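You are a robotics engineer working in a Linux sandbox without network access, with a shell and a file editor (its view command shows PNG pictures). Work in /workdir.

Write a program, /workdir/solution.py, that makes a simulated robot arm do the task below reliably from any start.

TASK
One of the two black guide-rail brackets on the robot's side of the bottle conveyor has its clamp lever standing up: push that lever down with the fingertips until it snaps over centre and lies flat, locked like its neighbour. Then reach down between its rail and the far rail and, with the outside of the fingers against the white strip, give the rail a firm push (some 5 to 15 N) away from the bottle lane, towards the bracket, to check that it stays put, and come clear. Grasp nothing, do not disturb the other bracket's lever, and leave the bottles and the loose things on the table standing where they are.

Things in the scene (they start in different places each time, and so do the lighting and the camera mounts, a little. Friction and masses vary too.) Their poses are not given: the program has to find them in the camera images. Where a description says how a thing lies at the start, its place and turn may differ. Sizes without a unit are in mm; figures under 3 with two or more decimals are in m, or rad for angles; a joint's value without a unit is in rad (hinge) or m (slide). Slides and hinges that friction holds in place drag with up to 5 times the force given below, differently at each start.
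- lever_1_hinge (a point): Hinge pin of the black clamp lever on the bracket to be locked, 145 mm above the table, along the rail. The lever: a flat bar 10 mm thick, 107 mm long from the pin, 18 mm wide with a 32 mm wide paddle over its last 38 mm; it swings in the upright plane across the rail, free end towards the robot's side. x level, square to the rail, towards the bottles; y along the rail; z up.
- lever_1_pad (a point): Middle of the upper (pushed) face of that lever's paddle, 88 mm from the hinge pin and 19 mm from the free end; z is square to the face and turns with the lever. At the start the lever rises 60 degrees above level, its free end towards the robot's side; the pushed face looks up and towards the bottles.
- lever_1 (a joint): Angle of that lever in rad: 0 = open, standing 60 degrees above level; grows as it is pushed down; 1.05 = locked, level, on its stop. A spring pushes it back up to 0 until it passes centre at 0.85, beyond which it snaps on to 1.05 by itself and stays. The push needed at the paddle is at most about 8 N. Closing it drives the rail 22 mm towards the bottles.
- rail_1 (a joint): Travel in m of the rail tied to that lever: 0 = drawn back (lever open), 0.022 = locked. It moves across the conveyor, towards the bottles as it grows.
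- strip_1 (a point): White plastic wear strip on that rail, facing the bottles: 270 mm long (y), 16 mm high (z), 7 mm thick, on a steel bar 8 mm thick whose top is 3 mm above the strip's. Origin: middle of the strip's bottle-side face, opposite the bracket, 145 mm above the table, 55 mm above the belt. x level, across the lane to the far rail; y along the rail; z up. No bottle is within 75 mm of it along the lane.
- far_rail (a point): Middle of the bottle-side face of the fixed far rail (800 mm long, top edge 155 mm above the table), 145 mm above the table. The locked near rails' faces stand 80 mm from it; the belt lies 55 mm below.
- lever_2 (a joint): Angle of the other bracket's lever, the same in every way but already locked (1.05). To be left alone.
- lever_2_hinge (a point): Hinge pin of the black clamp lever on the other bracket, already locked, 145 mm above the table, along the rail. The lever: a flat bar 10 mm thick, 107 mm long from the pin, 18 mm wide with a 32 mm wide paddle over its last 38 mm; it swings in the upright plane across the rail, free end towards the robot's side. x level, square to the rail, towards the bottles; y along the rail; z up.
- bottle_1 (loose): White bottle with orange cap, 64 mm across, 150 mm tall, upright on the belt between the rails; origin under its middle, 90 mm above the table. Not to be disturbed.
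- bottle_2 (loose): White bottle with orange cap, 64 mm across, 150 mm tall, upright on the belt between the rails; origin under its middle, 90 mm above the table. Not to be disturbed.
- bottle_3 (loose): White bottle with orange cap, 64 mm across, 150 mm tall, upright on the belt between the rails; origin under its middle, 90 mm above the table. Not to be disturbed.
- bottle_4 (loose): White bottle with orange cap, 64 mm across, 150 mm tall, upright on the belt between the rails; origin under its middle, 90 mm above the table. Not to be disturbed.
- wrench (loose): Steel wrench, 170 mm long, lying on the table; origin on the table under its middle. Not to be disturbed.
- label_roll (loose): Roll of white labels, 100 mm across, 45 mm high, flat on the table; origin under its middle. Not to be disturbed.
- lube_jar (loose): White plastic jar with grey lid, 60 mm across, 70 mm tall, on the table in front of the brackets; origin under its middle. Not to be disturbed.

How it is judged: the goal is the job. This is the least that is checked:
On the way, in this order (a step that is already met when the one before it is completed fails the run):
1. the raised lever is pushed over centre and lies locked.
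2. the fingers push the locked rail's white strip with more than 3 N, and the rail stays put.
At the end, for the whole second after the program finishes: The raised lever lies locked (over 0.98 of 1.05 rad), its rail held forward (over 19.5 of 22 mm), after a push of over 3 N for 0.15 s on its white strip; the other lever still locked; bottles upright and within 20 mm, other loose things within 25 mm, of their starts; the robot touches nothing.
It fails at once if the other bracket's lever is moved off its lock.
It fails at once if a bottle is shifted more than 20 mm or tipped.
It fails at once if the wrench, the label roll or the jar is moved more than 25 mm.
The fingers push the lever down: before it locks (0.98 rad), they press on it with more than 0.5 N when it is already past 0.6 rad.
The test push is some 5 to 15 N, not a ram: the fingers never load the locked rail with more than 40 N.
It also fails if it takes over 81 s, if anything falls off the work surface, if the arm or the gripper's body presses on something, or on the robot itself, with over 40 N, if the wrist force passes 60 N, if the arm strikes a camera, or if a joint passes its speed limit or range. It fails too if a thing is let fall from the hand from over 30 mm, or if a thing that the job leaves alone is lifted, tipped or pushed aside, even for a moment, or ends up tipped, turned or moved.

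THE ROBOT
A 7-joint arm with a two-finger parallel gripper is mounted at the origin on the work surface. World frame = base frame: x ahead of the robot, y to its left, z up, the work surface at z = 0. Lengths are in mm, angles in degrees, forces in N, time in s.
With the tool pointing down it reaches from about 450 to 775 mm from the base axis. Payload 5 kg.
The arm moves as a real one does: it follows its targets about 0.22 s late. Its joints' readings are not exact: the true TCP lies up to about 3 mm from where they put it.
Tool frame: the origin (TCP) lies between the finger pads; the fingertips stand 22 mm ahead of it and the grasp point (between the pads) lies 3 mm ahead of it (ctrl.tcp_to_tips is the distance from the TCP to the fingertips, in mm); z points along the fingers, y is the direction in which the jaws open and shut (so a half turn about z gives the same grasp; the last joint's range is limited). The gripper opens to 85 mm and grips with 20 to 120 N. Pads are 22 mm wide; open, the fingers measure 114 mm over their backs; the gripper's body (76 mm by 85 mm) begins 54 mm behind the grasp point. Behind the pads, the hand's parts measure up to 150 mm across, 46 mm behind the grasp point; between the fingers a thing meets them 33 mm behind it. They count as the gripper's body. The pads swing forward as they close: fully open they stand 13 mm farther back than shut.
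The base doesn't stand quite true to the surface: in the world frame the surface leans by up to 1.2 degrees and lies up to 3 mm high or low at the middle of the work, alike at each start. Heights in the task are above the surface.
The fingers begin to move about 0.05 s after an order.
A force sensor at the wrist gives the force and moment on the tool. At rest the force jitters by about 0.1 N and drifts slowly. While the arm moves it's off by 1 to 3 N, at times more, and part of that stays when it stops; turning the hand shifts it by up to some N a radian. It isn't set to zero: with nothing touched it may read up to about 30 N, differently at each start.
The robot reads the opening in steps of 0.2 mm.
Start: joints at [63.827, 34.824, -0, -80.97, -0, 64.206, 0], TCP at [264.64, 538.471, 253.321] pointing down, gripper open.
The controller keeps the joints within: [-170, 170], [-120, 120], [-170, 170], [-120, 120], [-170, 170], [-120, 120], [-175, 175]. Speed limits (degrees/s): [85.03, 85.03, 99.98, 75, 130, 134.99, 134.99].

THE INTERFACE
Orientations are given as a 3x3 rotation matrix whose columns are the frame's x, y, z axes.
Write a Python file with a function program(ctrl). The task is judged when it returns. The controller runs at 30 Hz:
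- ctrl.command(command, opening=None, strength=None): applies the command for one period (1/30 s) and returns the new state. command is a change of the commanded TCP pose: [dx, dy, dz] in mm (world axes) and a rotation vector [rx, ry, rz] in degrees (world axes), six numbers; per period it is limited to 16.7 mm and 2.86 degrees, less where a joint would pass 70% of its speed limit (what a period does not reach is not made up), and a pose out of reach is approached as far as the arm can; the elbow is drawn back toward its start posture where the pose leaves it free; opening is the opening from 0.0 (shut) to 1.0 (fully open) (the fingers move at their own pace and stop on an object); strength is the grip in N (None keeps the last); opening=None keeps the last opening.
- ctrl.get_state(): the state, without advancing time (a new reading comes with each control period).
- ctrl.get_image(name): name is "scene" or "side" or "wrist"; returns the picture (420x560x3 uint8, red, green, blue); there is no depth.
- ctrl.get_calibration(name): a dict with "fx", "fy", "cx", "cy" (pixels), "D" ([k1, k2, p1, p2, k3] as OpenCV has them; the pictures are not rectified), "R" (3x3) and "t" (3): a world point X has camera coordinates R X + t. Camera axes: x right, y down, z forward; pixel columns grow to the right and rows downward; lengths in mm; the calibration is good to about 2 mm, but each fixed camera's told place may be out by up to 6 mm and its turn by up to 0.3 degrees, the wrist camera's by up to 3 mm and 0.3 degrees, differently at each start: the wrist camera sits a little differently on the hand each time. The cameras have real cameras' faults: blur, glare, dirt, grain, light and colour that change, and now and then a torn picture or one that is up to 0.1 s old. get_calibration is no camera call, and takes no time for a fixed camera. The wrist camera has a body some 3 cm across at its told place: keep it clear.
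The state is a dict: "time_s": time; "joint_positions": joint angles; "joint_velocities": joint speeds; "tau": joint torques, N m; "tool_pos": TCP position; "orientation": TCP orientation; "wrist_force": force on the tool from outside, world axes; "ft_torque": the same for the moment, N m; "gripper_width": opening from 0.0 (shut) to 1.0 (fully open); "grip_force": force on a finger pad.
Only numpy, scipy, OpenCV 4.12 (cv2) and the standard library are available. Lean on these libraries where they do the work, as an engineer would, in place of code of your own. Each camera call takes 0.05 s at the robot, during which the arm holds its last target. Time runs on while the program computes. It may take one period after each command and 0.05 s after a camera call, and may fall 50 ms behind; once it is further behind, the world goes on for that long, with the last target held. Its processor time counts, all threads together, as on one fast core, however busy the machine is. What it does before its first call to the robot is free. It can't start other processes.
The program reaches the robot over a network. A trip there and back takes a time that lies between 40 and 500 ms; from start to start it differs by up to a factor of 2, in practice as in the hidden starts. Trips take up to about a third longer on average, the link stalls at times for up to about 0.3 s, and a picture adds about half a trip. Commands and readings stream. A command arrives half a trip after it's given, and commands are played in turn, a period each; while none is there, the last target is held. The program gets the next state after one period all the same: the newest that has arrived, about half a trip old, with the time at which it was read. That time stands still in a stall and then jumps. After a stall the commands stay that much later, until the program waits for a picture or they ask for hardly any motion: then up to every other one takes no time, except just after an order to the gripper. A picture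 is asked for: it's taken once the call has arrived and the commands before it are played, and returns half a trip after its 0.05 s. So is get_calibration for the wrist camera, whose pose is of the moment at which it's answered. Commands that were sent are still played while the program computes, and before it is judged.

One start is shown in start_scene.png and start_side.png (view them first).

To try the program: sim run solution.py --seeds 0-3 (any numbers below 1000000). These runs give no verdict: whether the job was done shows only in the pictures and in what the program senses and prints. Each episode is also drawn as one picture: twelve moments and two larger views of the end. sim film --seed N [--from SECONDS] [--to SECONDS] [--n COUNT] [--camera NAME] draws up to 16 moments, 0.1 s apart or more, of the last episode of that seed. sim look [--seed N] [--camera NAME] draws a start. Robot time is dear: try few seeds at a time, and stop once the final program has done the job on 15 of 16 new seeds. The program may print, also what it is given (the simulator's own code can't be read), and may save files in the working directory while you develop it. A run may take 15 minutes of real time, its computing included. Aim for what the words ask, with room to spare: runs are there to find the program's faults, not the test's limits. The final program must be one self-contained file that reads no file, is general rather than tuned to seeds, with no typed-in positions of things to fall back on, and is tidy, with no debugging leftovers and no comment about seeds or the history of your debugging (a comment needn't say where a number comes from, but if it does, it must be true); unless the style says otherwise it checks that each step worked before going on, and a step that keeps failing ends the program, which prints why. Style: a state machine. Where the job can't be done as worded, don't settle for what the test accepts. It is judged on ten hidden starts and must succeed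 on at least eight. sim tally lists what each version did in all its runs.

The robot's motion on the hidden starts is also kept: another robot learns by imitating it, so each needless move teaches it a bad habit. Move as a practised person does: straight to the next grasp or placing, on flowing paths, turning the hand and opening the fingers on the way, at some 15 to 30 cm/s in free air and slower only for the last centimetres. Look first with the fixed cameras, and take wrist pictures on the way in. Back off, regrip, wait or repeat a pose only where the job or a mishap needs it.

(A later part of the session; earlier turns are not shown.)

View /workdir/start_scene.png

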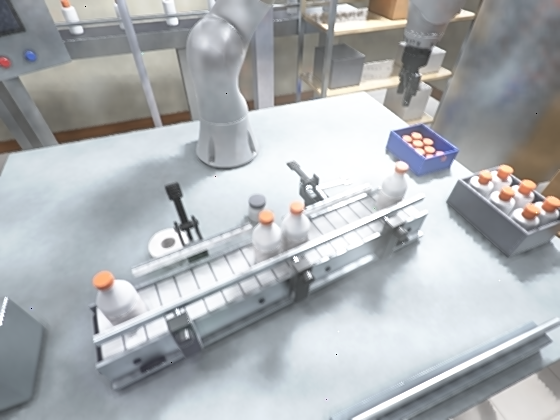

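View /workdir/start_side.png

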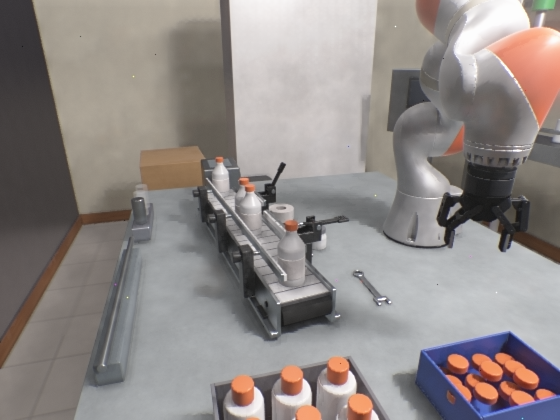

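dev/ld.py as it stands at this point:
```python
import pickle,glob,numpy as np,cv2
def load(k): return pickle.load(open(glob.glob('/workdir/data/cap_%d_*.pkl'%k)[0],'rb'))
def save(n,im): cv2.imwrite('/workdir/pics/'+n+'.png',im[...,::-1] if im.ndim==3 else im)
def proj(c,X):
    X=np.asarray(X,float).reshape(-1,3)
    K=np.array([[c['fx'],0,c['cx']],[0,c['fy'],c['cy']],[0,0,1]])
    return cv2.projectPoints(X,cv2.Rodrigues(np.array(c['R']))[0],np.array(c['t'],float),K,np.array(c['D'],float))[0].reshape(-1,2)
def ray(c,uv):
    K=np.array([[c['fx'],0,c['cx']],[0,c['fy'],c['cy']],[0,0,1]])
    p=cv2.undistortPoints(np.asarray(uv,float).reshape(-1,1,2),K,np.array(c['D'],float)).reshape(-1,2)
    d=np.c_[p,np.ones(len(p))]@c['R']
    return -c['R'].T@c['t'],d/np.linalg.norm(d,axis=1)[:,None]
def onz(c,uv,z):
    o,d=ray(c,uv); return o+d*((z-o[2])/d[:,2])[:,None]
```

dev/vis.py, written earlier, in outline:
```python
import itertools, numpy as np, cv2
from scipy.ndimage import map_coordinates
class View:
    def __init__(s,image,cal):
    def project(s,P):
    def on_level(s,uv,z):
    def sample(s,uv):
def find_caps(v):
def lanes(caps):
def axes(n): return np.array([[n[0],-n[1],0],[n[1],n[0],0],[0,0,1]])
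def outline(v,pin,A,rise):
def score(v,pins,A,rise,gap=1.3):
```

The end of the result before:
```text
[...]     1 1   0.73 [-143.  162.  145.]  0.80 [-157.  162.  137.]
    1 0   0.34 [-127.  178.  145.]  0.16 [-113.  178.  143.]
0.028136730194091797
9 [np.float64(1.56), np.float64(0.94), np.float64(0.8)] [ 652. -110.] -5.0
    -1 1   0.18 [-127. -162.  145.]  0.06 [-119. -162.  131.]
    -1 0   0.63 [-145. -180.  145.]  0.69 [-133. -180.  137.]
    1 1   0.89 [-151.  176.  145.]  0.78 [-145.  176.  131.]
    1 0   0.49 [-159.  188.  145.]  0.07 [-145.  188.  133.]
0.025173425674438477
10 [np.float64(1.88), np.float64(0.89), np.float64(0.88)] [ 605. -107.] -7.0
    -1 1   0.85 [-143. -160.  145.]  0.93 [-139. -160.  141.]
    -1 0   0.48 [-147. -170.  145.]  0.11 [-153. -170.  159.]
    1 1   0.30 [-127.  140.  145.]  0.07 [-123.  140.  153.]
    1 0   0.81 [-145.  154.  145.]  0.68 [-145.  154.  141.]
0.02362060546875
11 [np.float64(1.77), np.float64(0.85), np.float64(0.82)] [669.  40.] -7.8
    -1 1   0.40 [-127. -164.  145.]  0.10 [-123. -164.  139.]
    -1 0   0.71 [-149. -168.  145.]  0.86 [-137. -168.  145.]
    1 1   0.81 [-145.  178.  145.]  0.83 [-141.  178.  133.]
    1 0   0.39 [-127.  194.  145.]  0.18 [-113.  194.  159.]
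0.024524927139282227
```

```bash
cd /workdir/dev; cat > ex_body.py <<'E'
from scipy.spatial.transform import Rotation as Rot
import pickle,os
def program(ctrl):
    log=[];shots=[]
    st=ctrl.get_state(); P=st['tool_pos'].copy(); R=st['orientation'].copy()
    V=[View(ctrl.get_image(n),ctrl.get_calibration(n)) for n in ('scene','side')]
    q,mid,n,_=lanes(find_caps(V[0]))[0]; A=axes(n)
    c=[]
    for side in (-1,1):
        g=grid(np.arange(-16,17,2.)-PIN_BACK,side*np.arange(130,210,2.),[PIN_Z]); pins=np.r_[mid,0]+g@A.T; sc=score(V[0],pins,A,OPEN); c.append((sc.max(),pins[sc.argmax()]))
    pin=max(c,key=lambda a:a[0])[1]; print(pin)
    def ori(t):
        z=A@[-np.sin(t),0,-np.cos(t)]; x=A[:,1]; return np.c_[x,np.cross(z,x),z]
    def go(tip,R1,T,polar=False):
        nonlocal P,R
        P1=tip-22*R1[:,2]; P0=P.copy(); R0=R.copy(); w=Rot.from_matrix(R1@R0.T).as_rotvec(); N=int(T*30)
        for i in range(1,N+1):
            u=i/N; s=u*u*(3-2*u); p=P0+(P1-P0)*s
            if polar:
                a=np.arctan2(P0[1],P0[0])*(1-s)+s*np.arctan2(P1[1],P1[0]); r=np.hypot(*P0[:2])*(1-s)+s*np.hypot(*P1[:2])
                p=np.array([r*np.cos(a),r*np.sin(a),P0[2]+(P1[2]-P0[2])*(1-(1-s)**5)])
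            r_=Rot.from_rotvec(w*s).as_matrix()@R0
            s_=ctrl.command(np.r_[p-P,np.degrees(Rot.from_matrix(r_@R.T).as_rotvec())],opening=0.0,strength=40); P=p;R=r_; log.append((P.copy(),s_))
        for i in range(18): s_=ctrl.command(np.zeros(6)); log.append((P.copy(),s_))
        im=ctrl.get_image('wrist'); cal=ctrl.get_calibration('wrist'); s_=ctrl.command(np.zeros(6))
        print(np.round(s_['tool_pos']-P,2),np.round(s_['joint_positions']),np.round(s_['wrist_force'],1))
        shots.append((im,cal,s_))
    t=np.radians(20)
    go(pin+A@[-10,0,140],ori(t),3.5,True)
    shots.append((ctrl.get_image('side'),ctrl.get_calibration('side'),None))
    go(pin+A@[-10,0,140],ori(0),1)
    go(pin+A@[60,0,140],ori(0),1)
    go(pin+A@[60,0,70],ori(0),1)
    shots.append((ctrl.get_image('side'),ctrl.get_calibration('side'),None))
    k=len([f for f in os.listdir('/workdir/data') if f.startswith('ex')])
    pickle.dump(dict(log=log,shots=shots,pin=pin,A=A,mid=mid),open('/workdir/data/ex%d.pkl'%k,'wb'))
E
cat vis.py ex_body.py > ex.py; cd ..; sim run dev/ex.py --seeds 0-0;  sim run dev/ex.py --seeds 6-6; cd dev; python3 -c "
from ld import *
o=[]
for k in (0,1):
    d=pickle.load(open('../data/ex%d.pkl'%k,'rb')); s=[a[0] for a in d['shots']]; o+=[np.hstack(s[:3]),np.hstack(s[3:])]
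save('z',np.vstack(o))"
```

View /workdir/pics/z.png

```text
seed 0: ran (14.03 s)
  peaks (forces smoothed over 0.04 s; joint_speed as a share of its limit): {'wrist_N': 0.78, 'joint_speed': 0.39}
  printed:
    [ 444.49472656 -141.98573988  145.        ]
    [-0.01 -0.03 -0.04] [-13.  28.  -5. -87.  -0.  85. -97.] [ 0.5  4.5 -6.9]
    [-0.02 -0.03 -0.02] [ -15.   14.   -3. -103.    1.   63.  -98.] [ 0.9  4.7 -7.6]
    [ 0.   -0.04 -0.01] [-16.  23.  -1. -92.   1.  66. -97.] [ 0.5  4.4 -7.2]
    [ 0.02 -0.04  0.01] [-16.  27.  -1. -96.   0.  57. -97.] [ 0.8  4.5 -7.3]
seed 0 drawn, picture: /workdir/pics/film_13_0.png
1 run
seed 6: ran (14.01 s)
  peaks (forces smoothed over 0.04 s; joint_speed as a share of its limit): {'wrist_N': 0.6, 'joint_speed': 0.32}
  printed:
    [488.21831457 231.15111729 145.        ]
    [-0.01  0.02 -0.01] [ 20.  36.   3. -73.   6.  89. -68.] [-4.5  6.1  0.8]
    [-0.01  0.06  0.01] [ 25.  23.   1. -91.  -1.  66. -63.] [-3.7  6.1  0.8]
    [-0.01  0.02  0.01] [ 23.  31.   0. -78.  -0.  70. -67.] [-3.9  5.8  0.7]
    [-0.03  0.01 -0.05] [ 23.  35.   0. -83.  -0.  62. -67.] [-3.9  6.   0.8]
seed 6 drawn, picture: /workdir/pics/film_14_6.png
1 run
```

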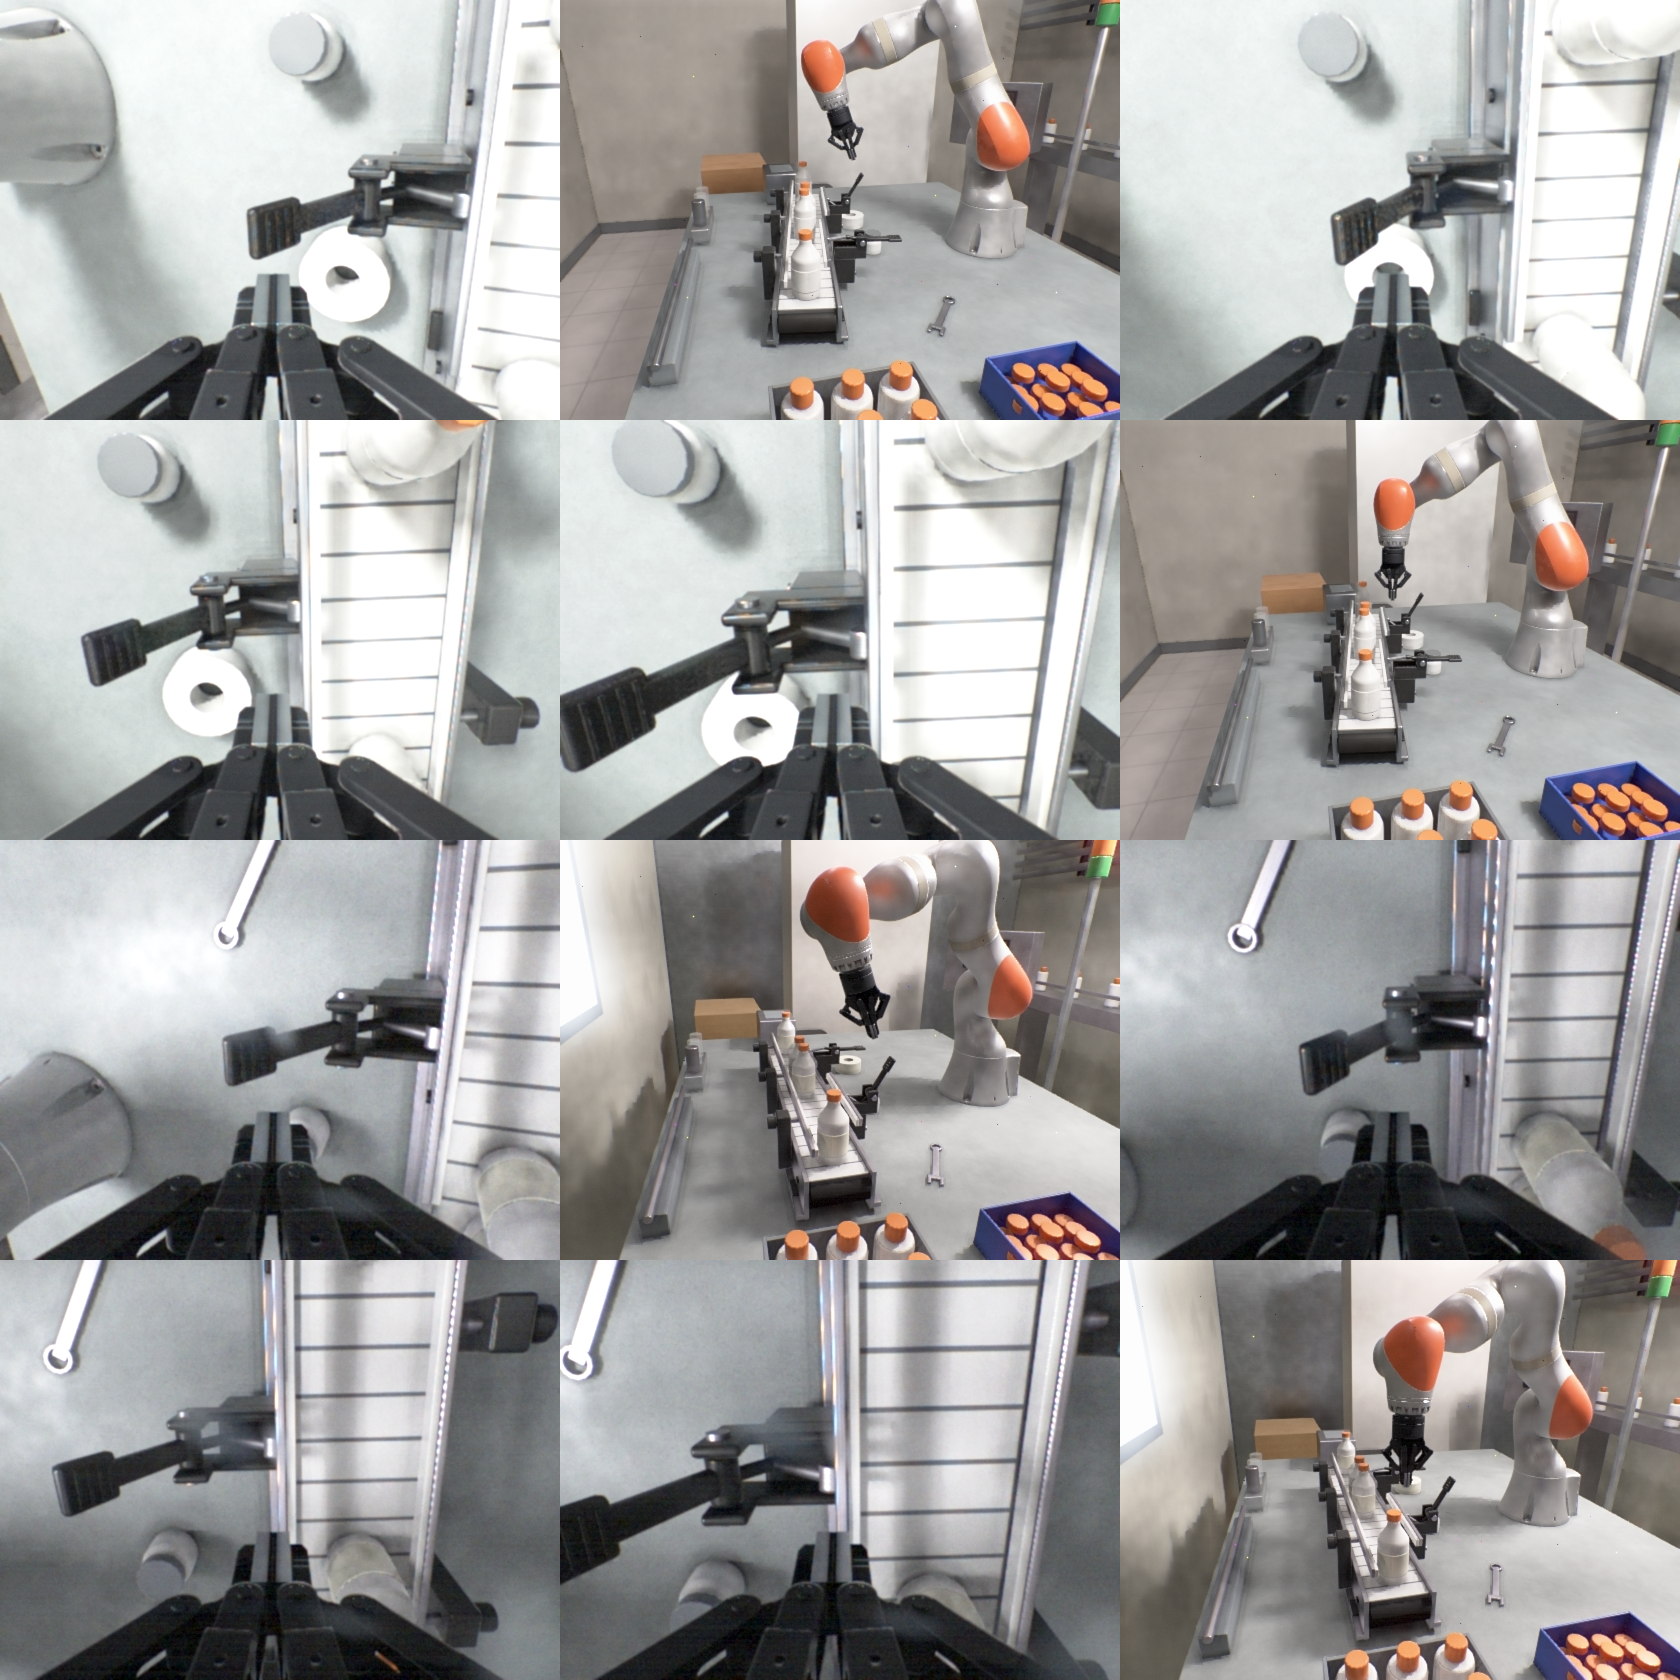

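```bash
cd /workdir/dev; cat > t2.py <<'E'
from ld import *; from vis import *
from scipy.optimize import minimize
o=[]
for k in (0,1):
    d=pickle.load(open('../data/ex%d.pkl'%k,'rb')); A=d['A']; pin=d['pin']; row=[]; VV=[]
    for im,cal,s in d['shots']:
        if s is None: continue
        v=View(im,cal); R=s['orientation']
        g=grid(*[np.arange(-14,15,1.5)]*3); sc=score(v,pin+g@A.T,A,OPEN,1.5); b=g[sc.argmax()]
        g=b+grid(*[np.arange(-3,3.1,.33)]*3); sc=score(v,pin+g@A.T,A,OPEN,1.); b=g[sc.argmax()]
        print(k,b.round(1),sc.max().round(2),'eye',(R.T@(v.eye-s['tool_pos'])).round(1),'tip px',v.project(s['tool_pos']+R@[11,0,22]).round(1))
        VV.append(v)
        S=3; I=cv2.resize(v.rgb,None,fx=S,fy=S,interpolation=cv2.INTER_CUBIC); p=pin+A@b
        P,N=outline(v,p,A,OPEN)
        for u in v.project(p+P): cv2.circle(I,tuple(int(a) for a in (u+.5)*S),1,(255,0,0),-1)
        for x,z in ((81,8),(81,-8),(74,11),(66,11),(183,10)):
          for y in range(-135,136,15): cv2.circle(I,tuple(int(a) for a in (v.project(p+A@[x,y,z])+.5)*S),1,(0,180,0),-1)
        for y in (-25,0,25): cv2.circle(I,tuple(int(a) for a in (v.project(p+A@[0,y,0])+.5)*S),2,(0,180,255),-1)
        for y in (-7,0,7): cv2.circle(I,tuple(int(a) for a in (v.project(s['tool_pos']+R@[11,y,22])+.5)*S),2,(255,0,255),-1)
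        row.append(I[360:1060])
    o+= [row[0],row[2]] if k==0 else [row[2]]
save('z',np.vstack(o))
import matplotlib; matplotlib.use('Agg')
E
python3 t2.py; python3 -c "
from ld import *
d=pickle.load(open('../data/ex0.pkl','rb'))
for p,s in d['log'][::4]: print(round(s['time_s'],2),(s['tool_pos']-p).round(1),s['wrist_force'].round(1),round(s['gripper_width'],2))"
```

View /workdir/pics/z.png

```text
0 [  5.3  -8.2 -17. ] 0.62 eye [  83.3    3.9 -121. ] tip px [271.3 259.6]
0 [ 10.   -7.8 -17. ] 0.51 eye [  83.3    3.9 -121. ] tip px [271.3 259.6]
0 [  2.3  -9.  -17. ] 0.68 eye [  83.3    3.9 -121. ] tip px [271.4 259.6]
0 [ -2.8 -12.7 -14.5] 0.57 eye [  83.3    3.9 -121. ] tip px [271.4 259.6]
1 [-12.2  -2.2 -17. ] 0.54 eye [  83.3    3.9 -121. ] tip px [271.3 259.6]
1 [ -8.7  -1.8 -17. ] 0.48 eye [  83.3    3.9 -121. ] tip px [271.3 259.5]
1 [-14.8  -3.  -17. ] 0.66 eye [  83.3    3.9 -121. ] tip px [271.3 259.6]
1 [-17.  -4. -14.] 0.48 eye [  83.3    3.9 -121.1] tip px [271.3 259.6]
0.64 [-0.2  0.1 -0.1] [ 2.2  4.4 -7.2] 1.0
0.78 [-4.6  3.3 -1.7] [ 2.3  4.3 -7.3] 1.0
0.91 [-14.4  10.5  -5.2] [ 2.3  4.3 -7.3] 0.94
1.04 [-28.1  21.1  -9.8] [ 1.9  4.9 -7.2] 0.72
1.18 [-41.9  33.2 -14. ] [ 1.7  4.5 -7.5] 0.49
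1.31 [-53.9  45.9 -16.9] [ 0.5  5.3 -7.9] 0.24
1.44 [-63.3  58.7 -18.4] [ 1.7  4.1 -7.7] 0.01
1.57 [-69.7  71.7 -18.5] [ 1.3  5.3 -7.4] 0.0
1.71 [-72.8  84.3 -17.4] [ 2.4  5.3 -7.5] 0.0
1.84 [-72.9  96.3 -15.5] [ 2.1  5.  -7.5] 0.0
1.98 [-70.  107.3 -13.2] [ 1.8  4.2 -7.2] 0.0
2.11 [-64.3 116.9 -10.6] [ 1.9  5.3 -6.9] 0.0
2.24 [-56.5 124.8  -8.2] [ 2.3  4.3 -6.9] 0.0
2.38 [-46.8 130.4  -6. ] [ 1.   4.5 -7.1] 0.0
2.51 [-36.  133.7  -4.2] [ 0.9  4.  -8.1] 0.0
2.64 [-24.6 134.5  -2.8] [ 1.9  4.6 -7.3] 0.0
2.77 [-13.1 132.8  -1.8] [ 2.8  5.3 -8.7] 0.0
2.91 [ -2.3 128.6  -1.1] [ 2.3  4.  -7.4] 0.0
3.04 [  7.3 122.2  -0.7] [ 1.4  4.4 -5.9] 0.0
3.17 [ 15.5 113.9  -0.4] [ 1.1  4.1 -7.8] 0.0
3.31 [ 21.7 104.   -0.2] [ 2.3  3.2 -7.1] 0.0
3.44 [25.7 92.8 -0.2] [ 1.   4.2 -6. ] 0.0
3.58 [27.5 80.6 -0.1] [ 1.4  3.7 -7.1] 0.0
3.71 [27.1 67.7 -0.1] [ 0.8  3.3 -6.8] 0.0
3.84 [24.5 54.3 -0.1] [ 1.3  4.4 -6.5] 0.0
3.98 [19.9 40.3 -0.1] [ 0.4  3.9 -6.9] 0.0
4.11 [13.5 25.9 -0.1] [ 1.   3.8 -6.4] 0.0
4.24 [ 7.2 13.4 -0. ] [ 0.6  3.6 -6.3] 0.0
4.38 [ 3.   5.5 -0. ] [-0.1  4.5 -6.8] 0.0
4.51 [ 1.   1.8 -0. ] [ 0.6  4.2 -6.8] 0.0
4.64 [ 0.3  0.5 -0. ] [ 0.6  4.5 -6.7] 0.0
5.74 [ 0.1 -0.1 -0. ] [ 0.6  4.7 -6.7] 0.0
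5.88 [ 0.7 -0.2 -0.2] [ 0.5  4.5 -6.7] 0.0
6.01 [ 1.9 -0.3 -0.4] [ 0.6  4.7 -6.7] 0.0
6.14 [ 3.1 -0.6 -0.7] [ 0.8  4.6 -6.8] 0.0
6.28 [ 4.  -0.8 -0.8] [ 0.6  4.5 -6.9] 0.0
6.41 [ 4.3 -0.9 -0.9] [ 0.8  4.5 -6.9] 0.0
6.54 [ 3.9 -0.8 -0.9] [ 0.3  4.1 -6.9] 0.0
6.67 [ 2.9 -0.6 -0.7] [ 0.6  4.5 -6.8] 0.0
6.81 [ 1.6 -0.4 -0.4] [ 0.5  4.2 -7.2] 0.0
6.94 [ 0.7 -0.2 -0.2] [ 0.2  4.7 -7. ] 0.0
7.08 [ 0.2 -0.1 -0.1] [ 0.4  4.6 -7.2] 0.0
7.21 [ 0.  -0.1 -0. ] [ 0.5  4.7 -7.3] 0.0
7.94 [-0.9  0.1  0. ] [ 0.9  4.7 -7.4] 0.0
8.07 [-7.2  1.3 -0. ] [ 1.   4.7 -7.4] 0.0
8.21 [-17.7   3.3  -0. ] [ 0.4  4.7 -7.1] 0.0
8.34 [-28.9   5.4  -0. ] [-0.   4.3 -6.7] 0.0
8.47 [-36.8   6.9   0. ] [-0.2  4.4 -7.1] 0.0
8.61 [-39.4   7.3   0.1] [ 0.2  3.9 -7.9] 0.0
8.74 [-36.    6.7   0.1] [ 1.1  4.6 -7. ] 0.0
8.88 [-26.5   5.    0.1] [ 0.5  4.5 -8.1] 0.0
9.01 [-14.9   2.8   0.1] [ 1.   4.4 -6.8] 0.0
9.14 [-6.3  1.1  0.1] [ 1.5  4.5 -7. ] 0.0
9.28 [-2.2  0.4 -0. ] [ 0.9  4.6 -6.9] 0.0
9.41 [-0.7  0.1  0. ] [ 0.6  4.6 -7.1] 0.0
10.14 [-0.  -0.1  0.9] [ 0.5  4.5 -7.3] 0.0
10.28 [-0.  -0.   7.3] [ 0.6  4.3 -7.2] 0.0
10.41 [ 0. -0. 18.] [ 0.4  4.5 -7.1] 0.0
10.54 [ 0.  -0.  29.5] [ 1.   4.3 -6.6] 0.0
10.68 [ 0.1 -0.  37.5] [ 0.8  4.2 -6.1] 0.0
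10.81 [ 0.1 -0.  40.1] [ 0.3  3.8 -6.7] 0.0
10.94 [ 0.2 -0.1 36.7] [ 1.   4.1 -7.4] 0.0
11.07 [ 0.1 -0.1 27. ] [ 0.6  4.6 -8.1] 0.0
11.21 [ 0.1 -0.  15.2] [ 0.3  5.2 -8.1] 0.0
11.34 [ 0.1 -0.   6.4] [ 0.4  4.7 -8.1] 0.0
11.47 [-0.  -0.   2.1] [ 0.8  4.5 -8.3] 0.0
11.61 [-0.  -0.   0.7] [ 0.5  4.5 -7.2] 0.0
Traceback (most recent call last):
  File "/workdir/dev/t2.py", line 23, in <module>
    import matplotlib; matplotlib.use('Agg')
    ^^^^^^^^^^^^^^^^^
ModuleNotFoundError: No module named 'matplotlib'
```

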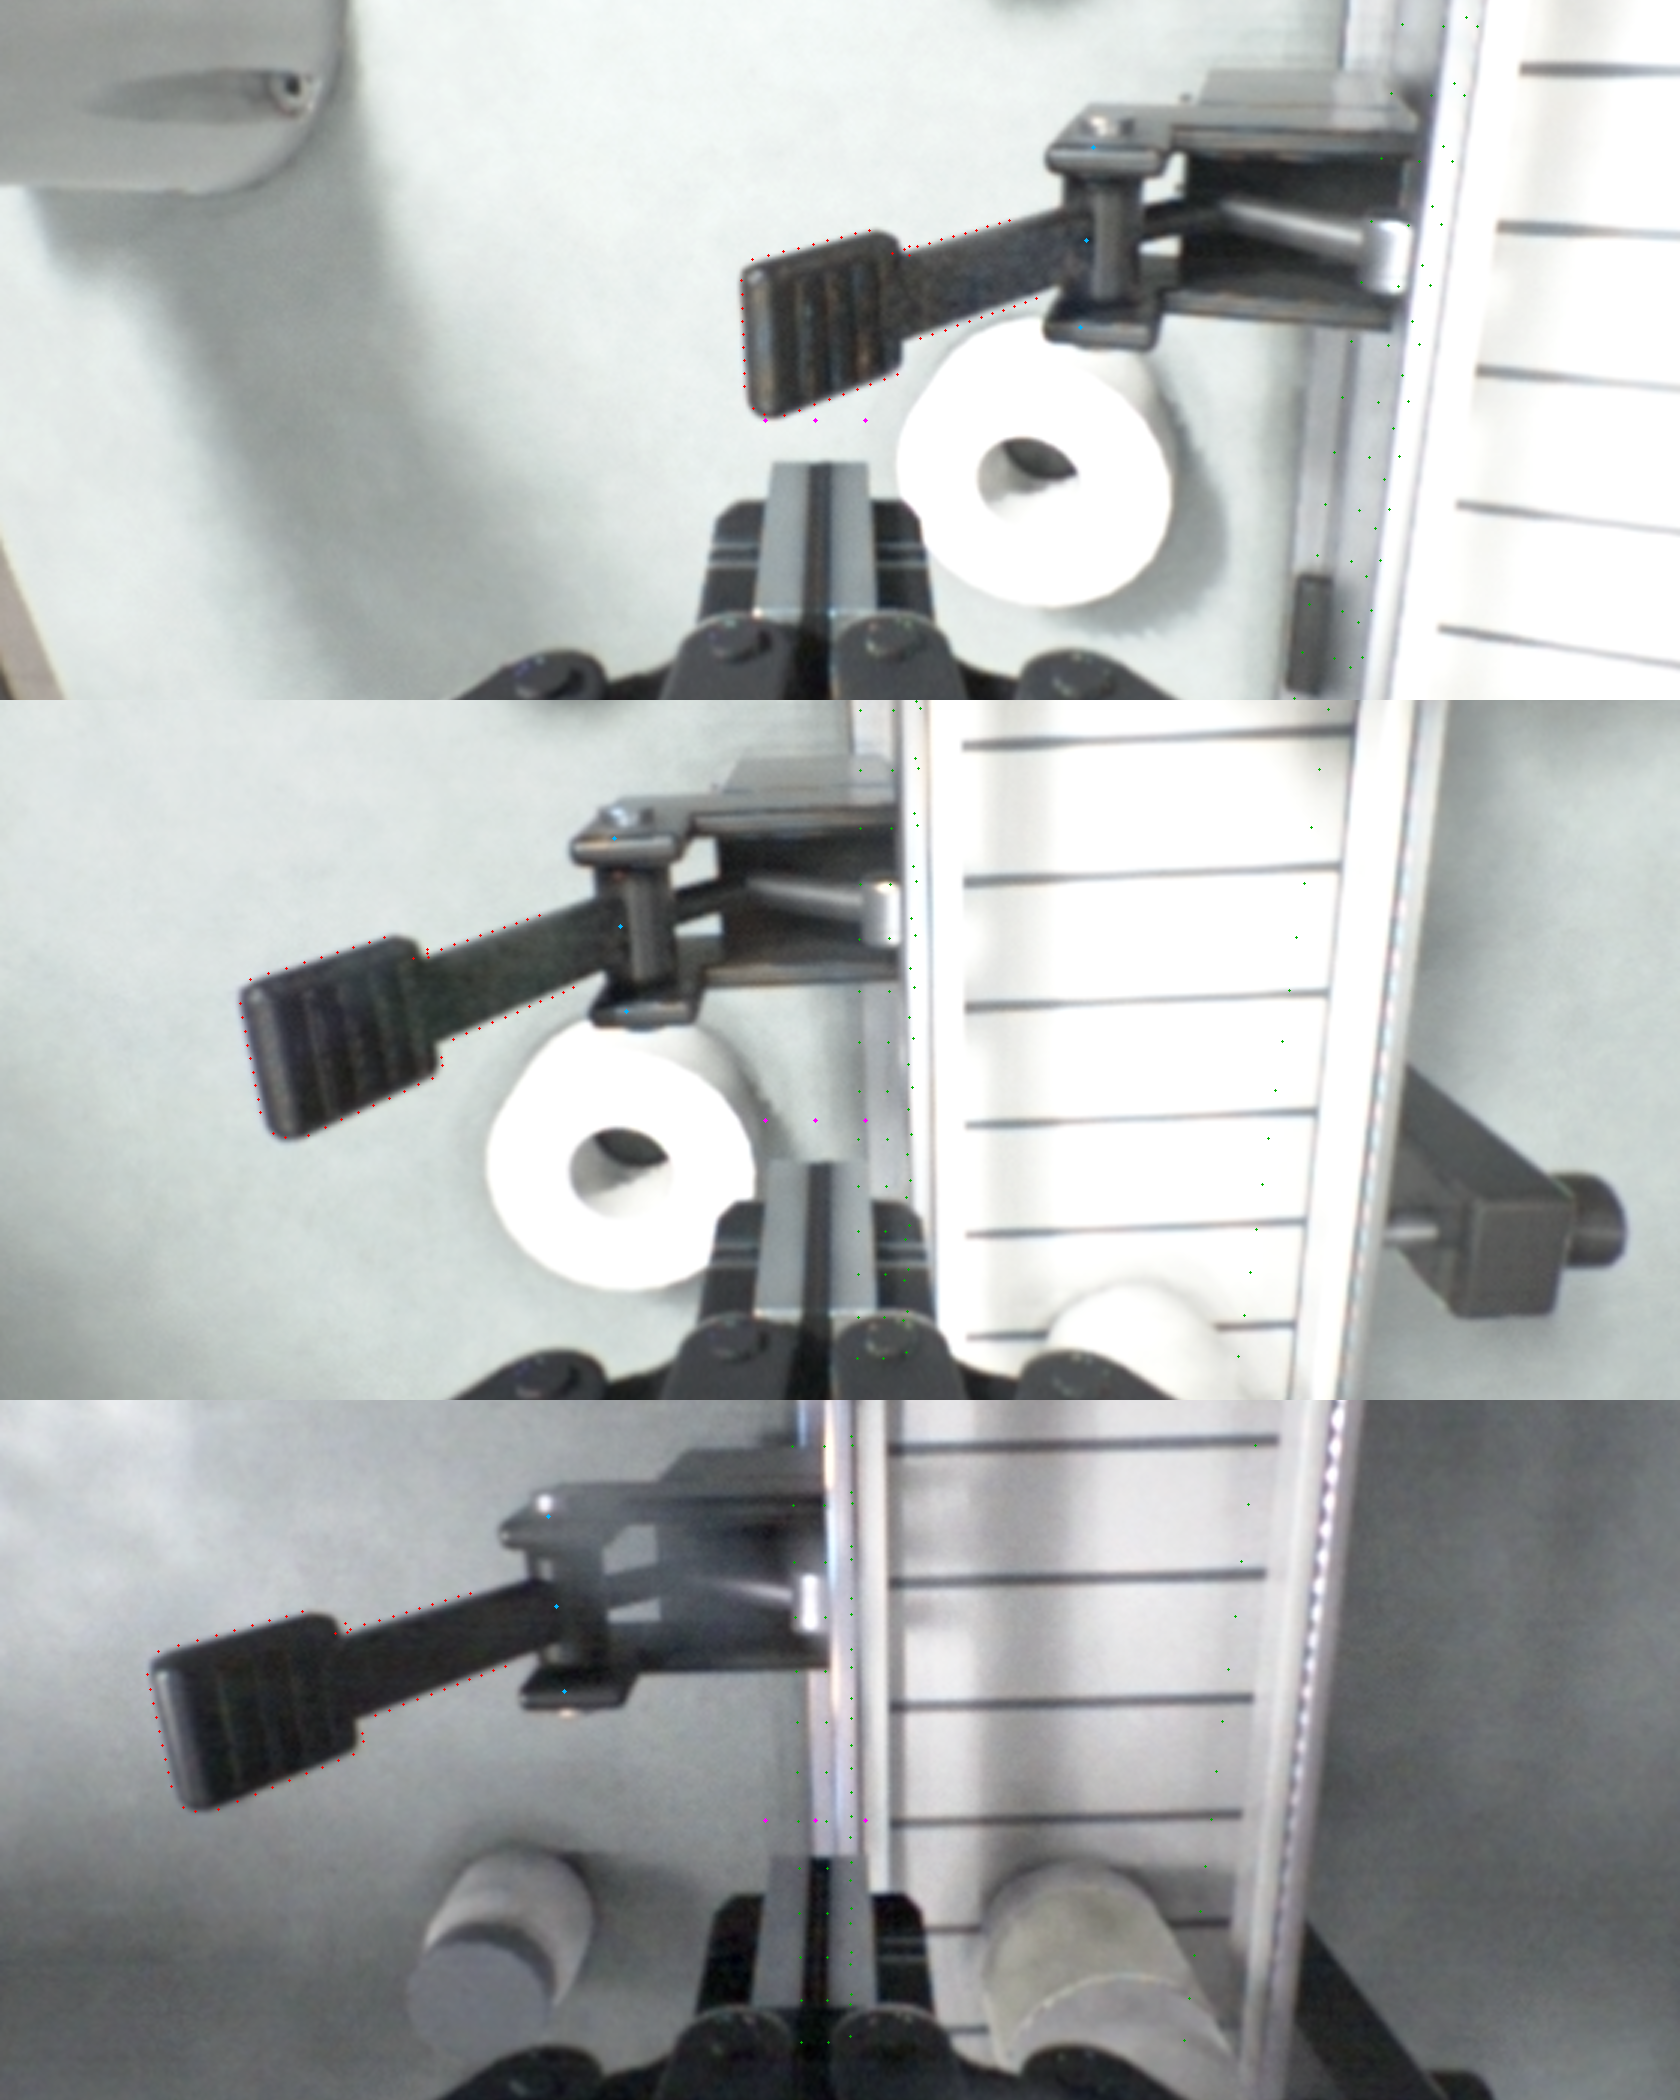

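```bash
cd /workdir/dev; cat > t3.py <<'E'
from ld import *; from vis import *
from scipy.optimize import minimize
def sc(v,p,A,rise,sh,gap=1.0):
    P,N=outline(v,p,A,rise); uv=v.project(p+P); s=sh*v.K[0,0]/((p+P)@v.R[2]+v.t[2])
    uv=(uv-s[:,None]*N)
    f=lambda u: map_coordinates(v.tone,u[:,::-1].T,order=1,mode='nearest')
    return np.tanh((f(uv+gap*N)-f(uv-gap*N))/0.6).mean()
for k,seed in ((0,0),(1,6)):
    d=pickle.load(open('../data/ex%d.pkl'%k,'rb')); A=d['A']; pin=d['pin']
    VV=[View(im,cal) for im,cal,s in d['shots'] if s is not None]
    x0=np.array([2,-4,-7,1.,0,60]) if k==0 else np.array([-13,0,-7,1.,0,60])
    def Ax(x): return A@cv2.Rodrigues(np.array([0,0,np.radians(x[4])]))[0]
    best=None
    for dx in (-3,0,3):
      for dz in (-4,0,4):
        x=x0+[dx,0,dz,0,0,0]
        r=minimize(lambda x:-sum(sc(v,pin+A@x[:3],Ax(x),np.radians(x[5]),x[3]) for v in VV),x,method='Nelder-Mead',options=dict(initial_simplex=np.vstack([x,x+np.eye(6)*2]),maxfev=600))
        if best is None or r.fun<best.fun: best=r
    x=best.x; print(k,x.round(2),best.fun/4, 'pin',(pin+A@x[:3]).round(1),'rel mid',(A.T@(pin+A@x[:3]-np.r_[d['mid'],0])).round(1))
    for v in VV:
        r=minimize(lambda y:-sc(v,pin+A@y,Ax(x),OPEN,x[3]),x[:3],method='Nelder-Mead',options=dict(initial_simplex=np.vstack([x[:3],x[:3]+np.eye(3)*2])));print('  ',r.x.round(1),r.fun)
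    p=pin+A@x[:3];S=3
    o=[]
    for v in VV[2:]:
        I=cv2.resize(v.rgb,None,fx=S,fy=S,interpolation=cv2.INTER_CUBIC)
        for xx,z in ((81,8),(81,-8),(74,11),(66,11),(183,10)):
          for y in range(-135,136,15): cv2.circle(I,tuple(int(a) for a in (v.project(p+Ax(x)@[xx,y,z])+.5)*S),1,(0,180,0),-1)
        for y in (-25,0,25): cv2.circle(I,tuple(int(a) for a in (v.project(p+A@[0,y,0])+.5)*S),2,(0,180,255),-1)
        o.append(I[300:900])
    save('z%d'%k,np.vstack(o))
E
python3 t3.py
```

View /workdir/pics/z1.png

```text
0 [ 8.85 -1.77  0.67  1.91 -1.11 62.13] -0.298530638217926 pin [ 452.9 -145.4  145.7] rel mid [-140.1 -163.8  145.7]
   [11.  -2.1 -0.5] -0.3095550537109375
   [11.3 -3.1 -2.2] -0.288638710975647
   [10.4 -2.6  0.1] -0.3203751742839813
   [11.5 -1.5  3.2] -0.24066656827926636
1 [-10.5    0.66  -5.75   1.68  -2.32  62.55] -0.29950445890426636 pin [477.7 231.9 139.3] rel mid [-153.5  168.7  139.3]
   [-6.8  1.2 -4.9] -0.2612038552761078
   [-8.2 -1.2 -9.8] -0.27161040902137756
   [-9.1 -0.4 -6.1] -0.35434937477111816
   [-7.9  1.2 -2. ] -0.24934546649456024
```

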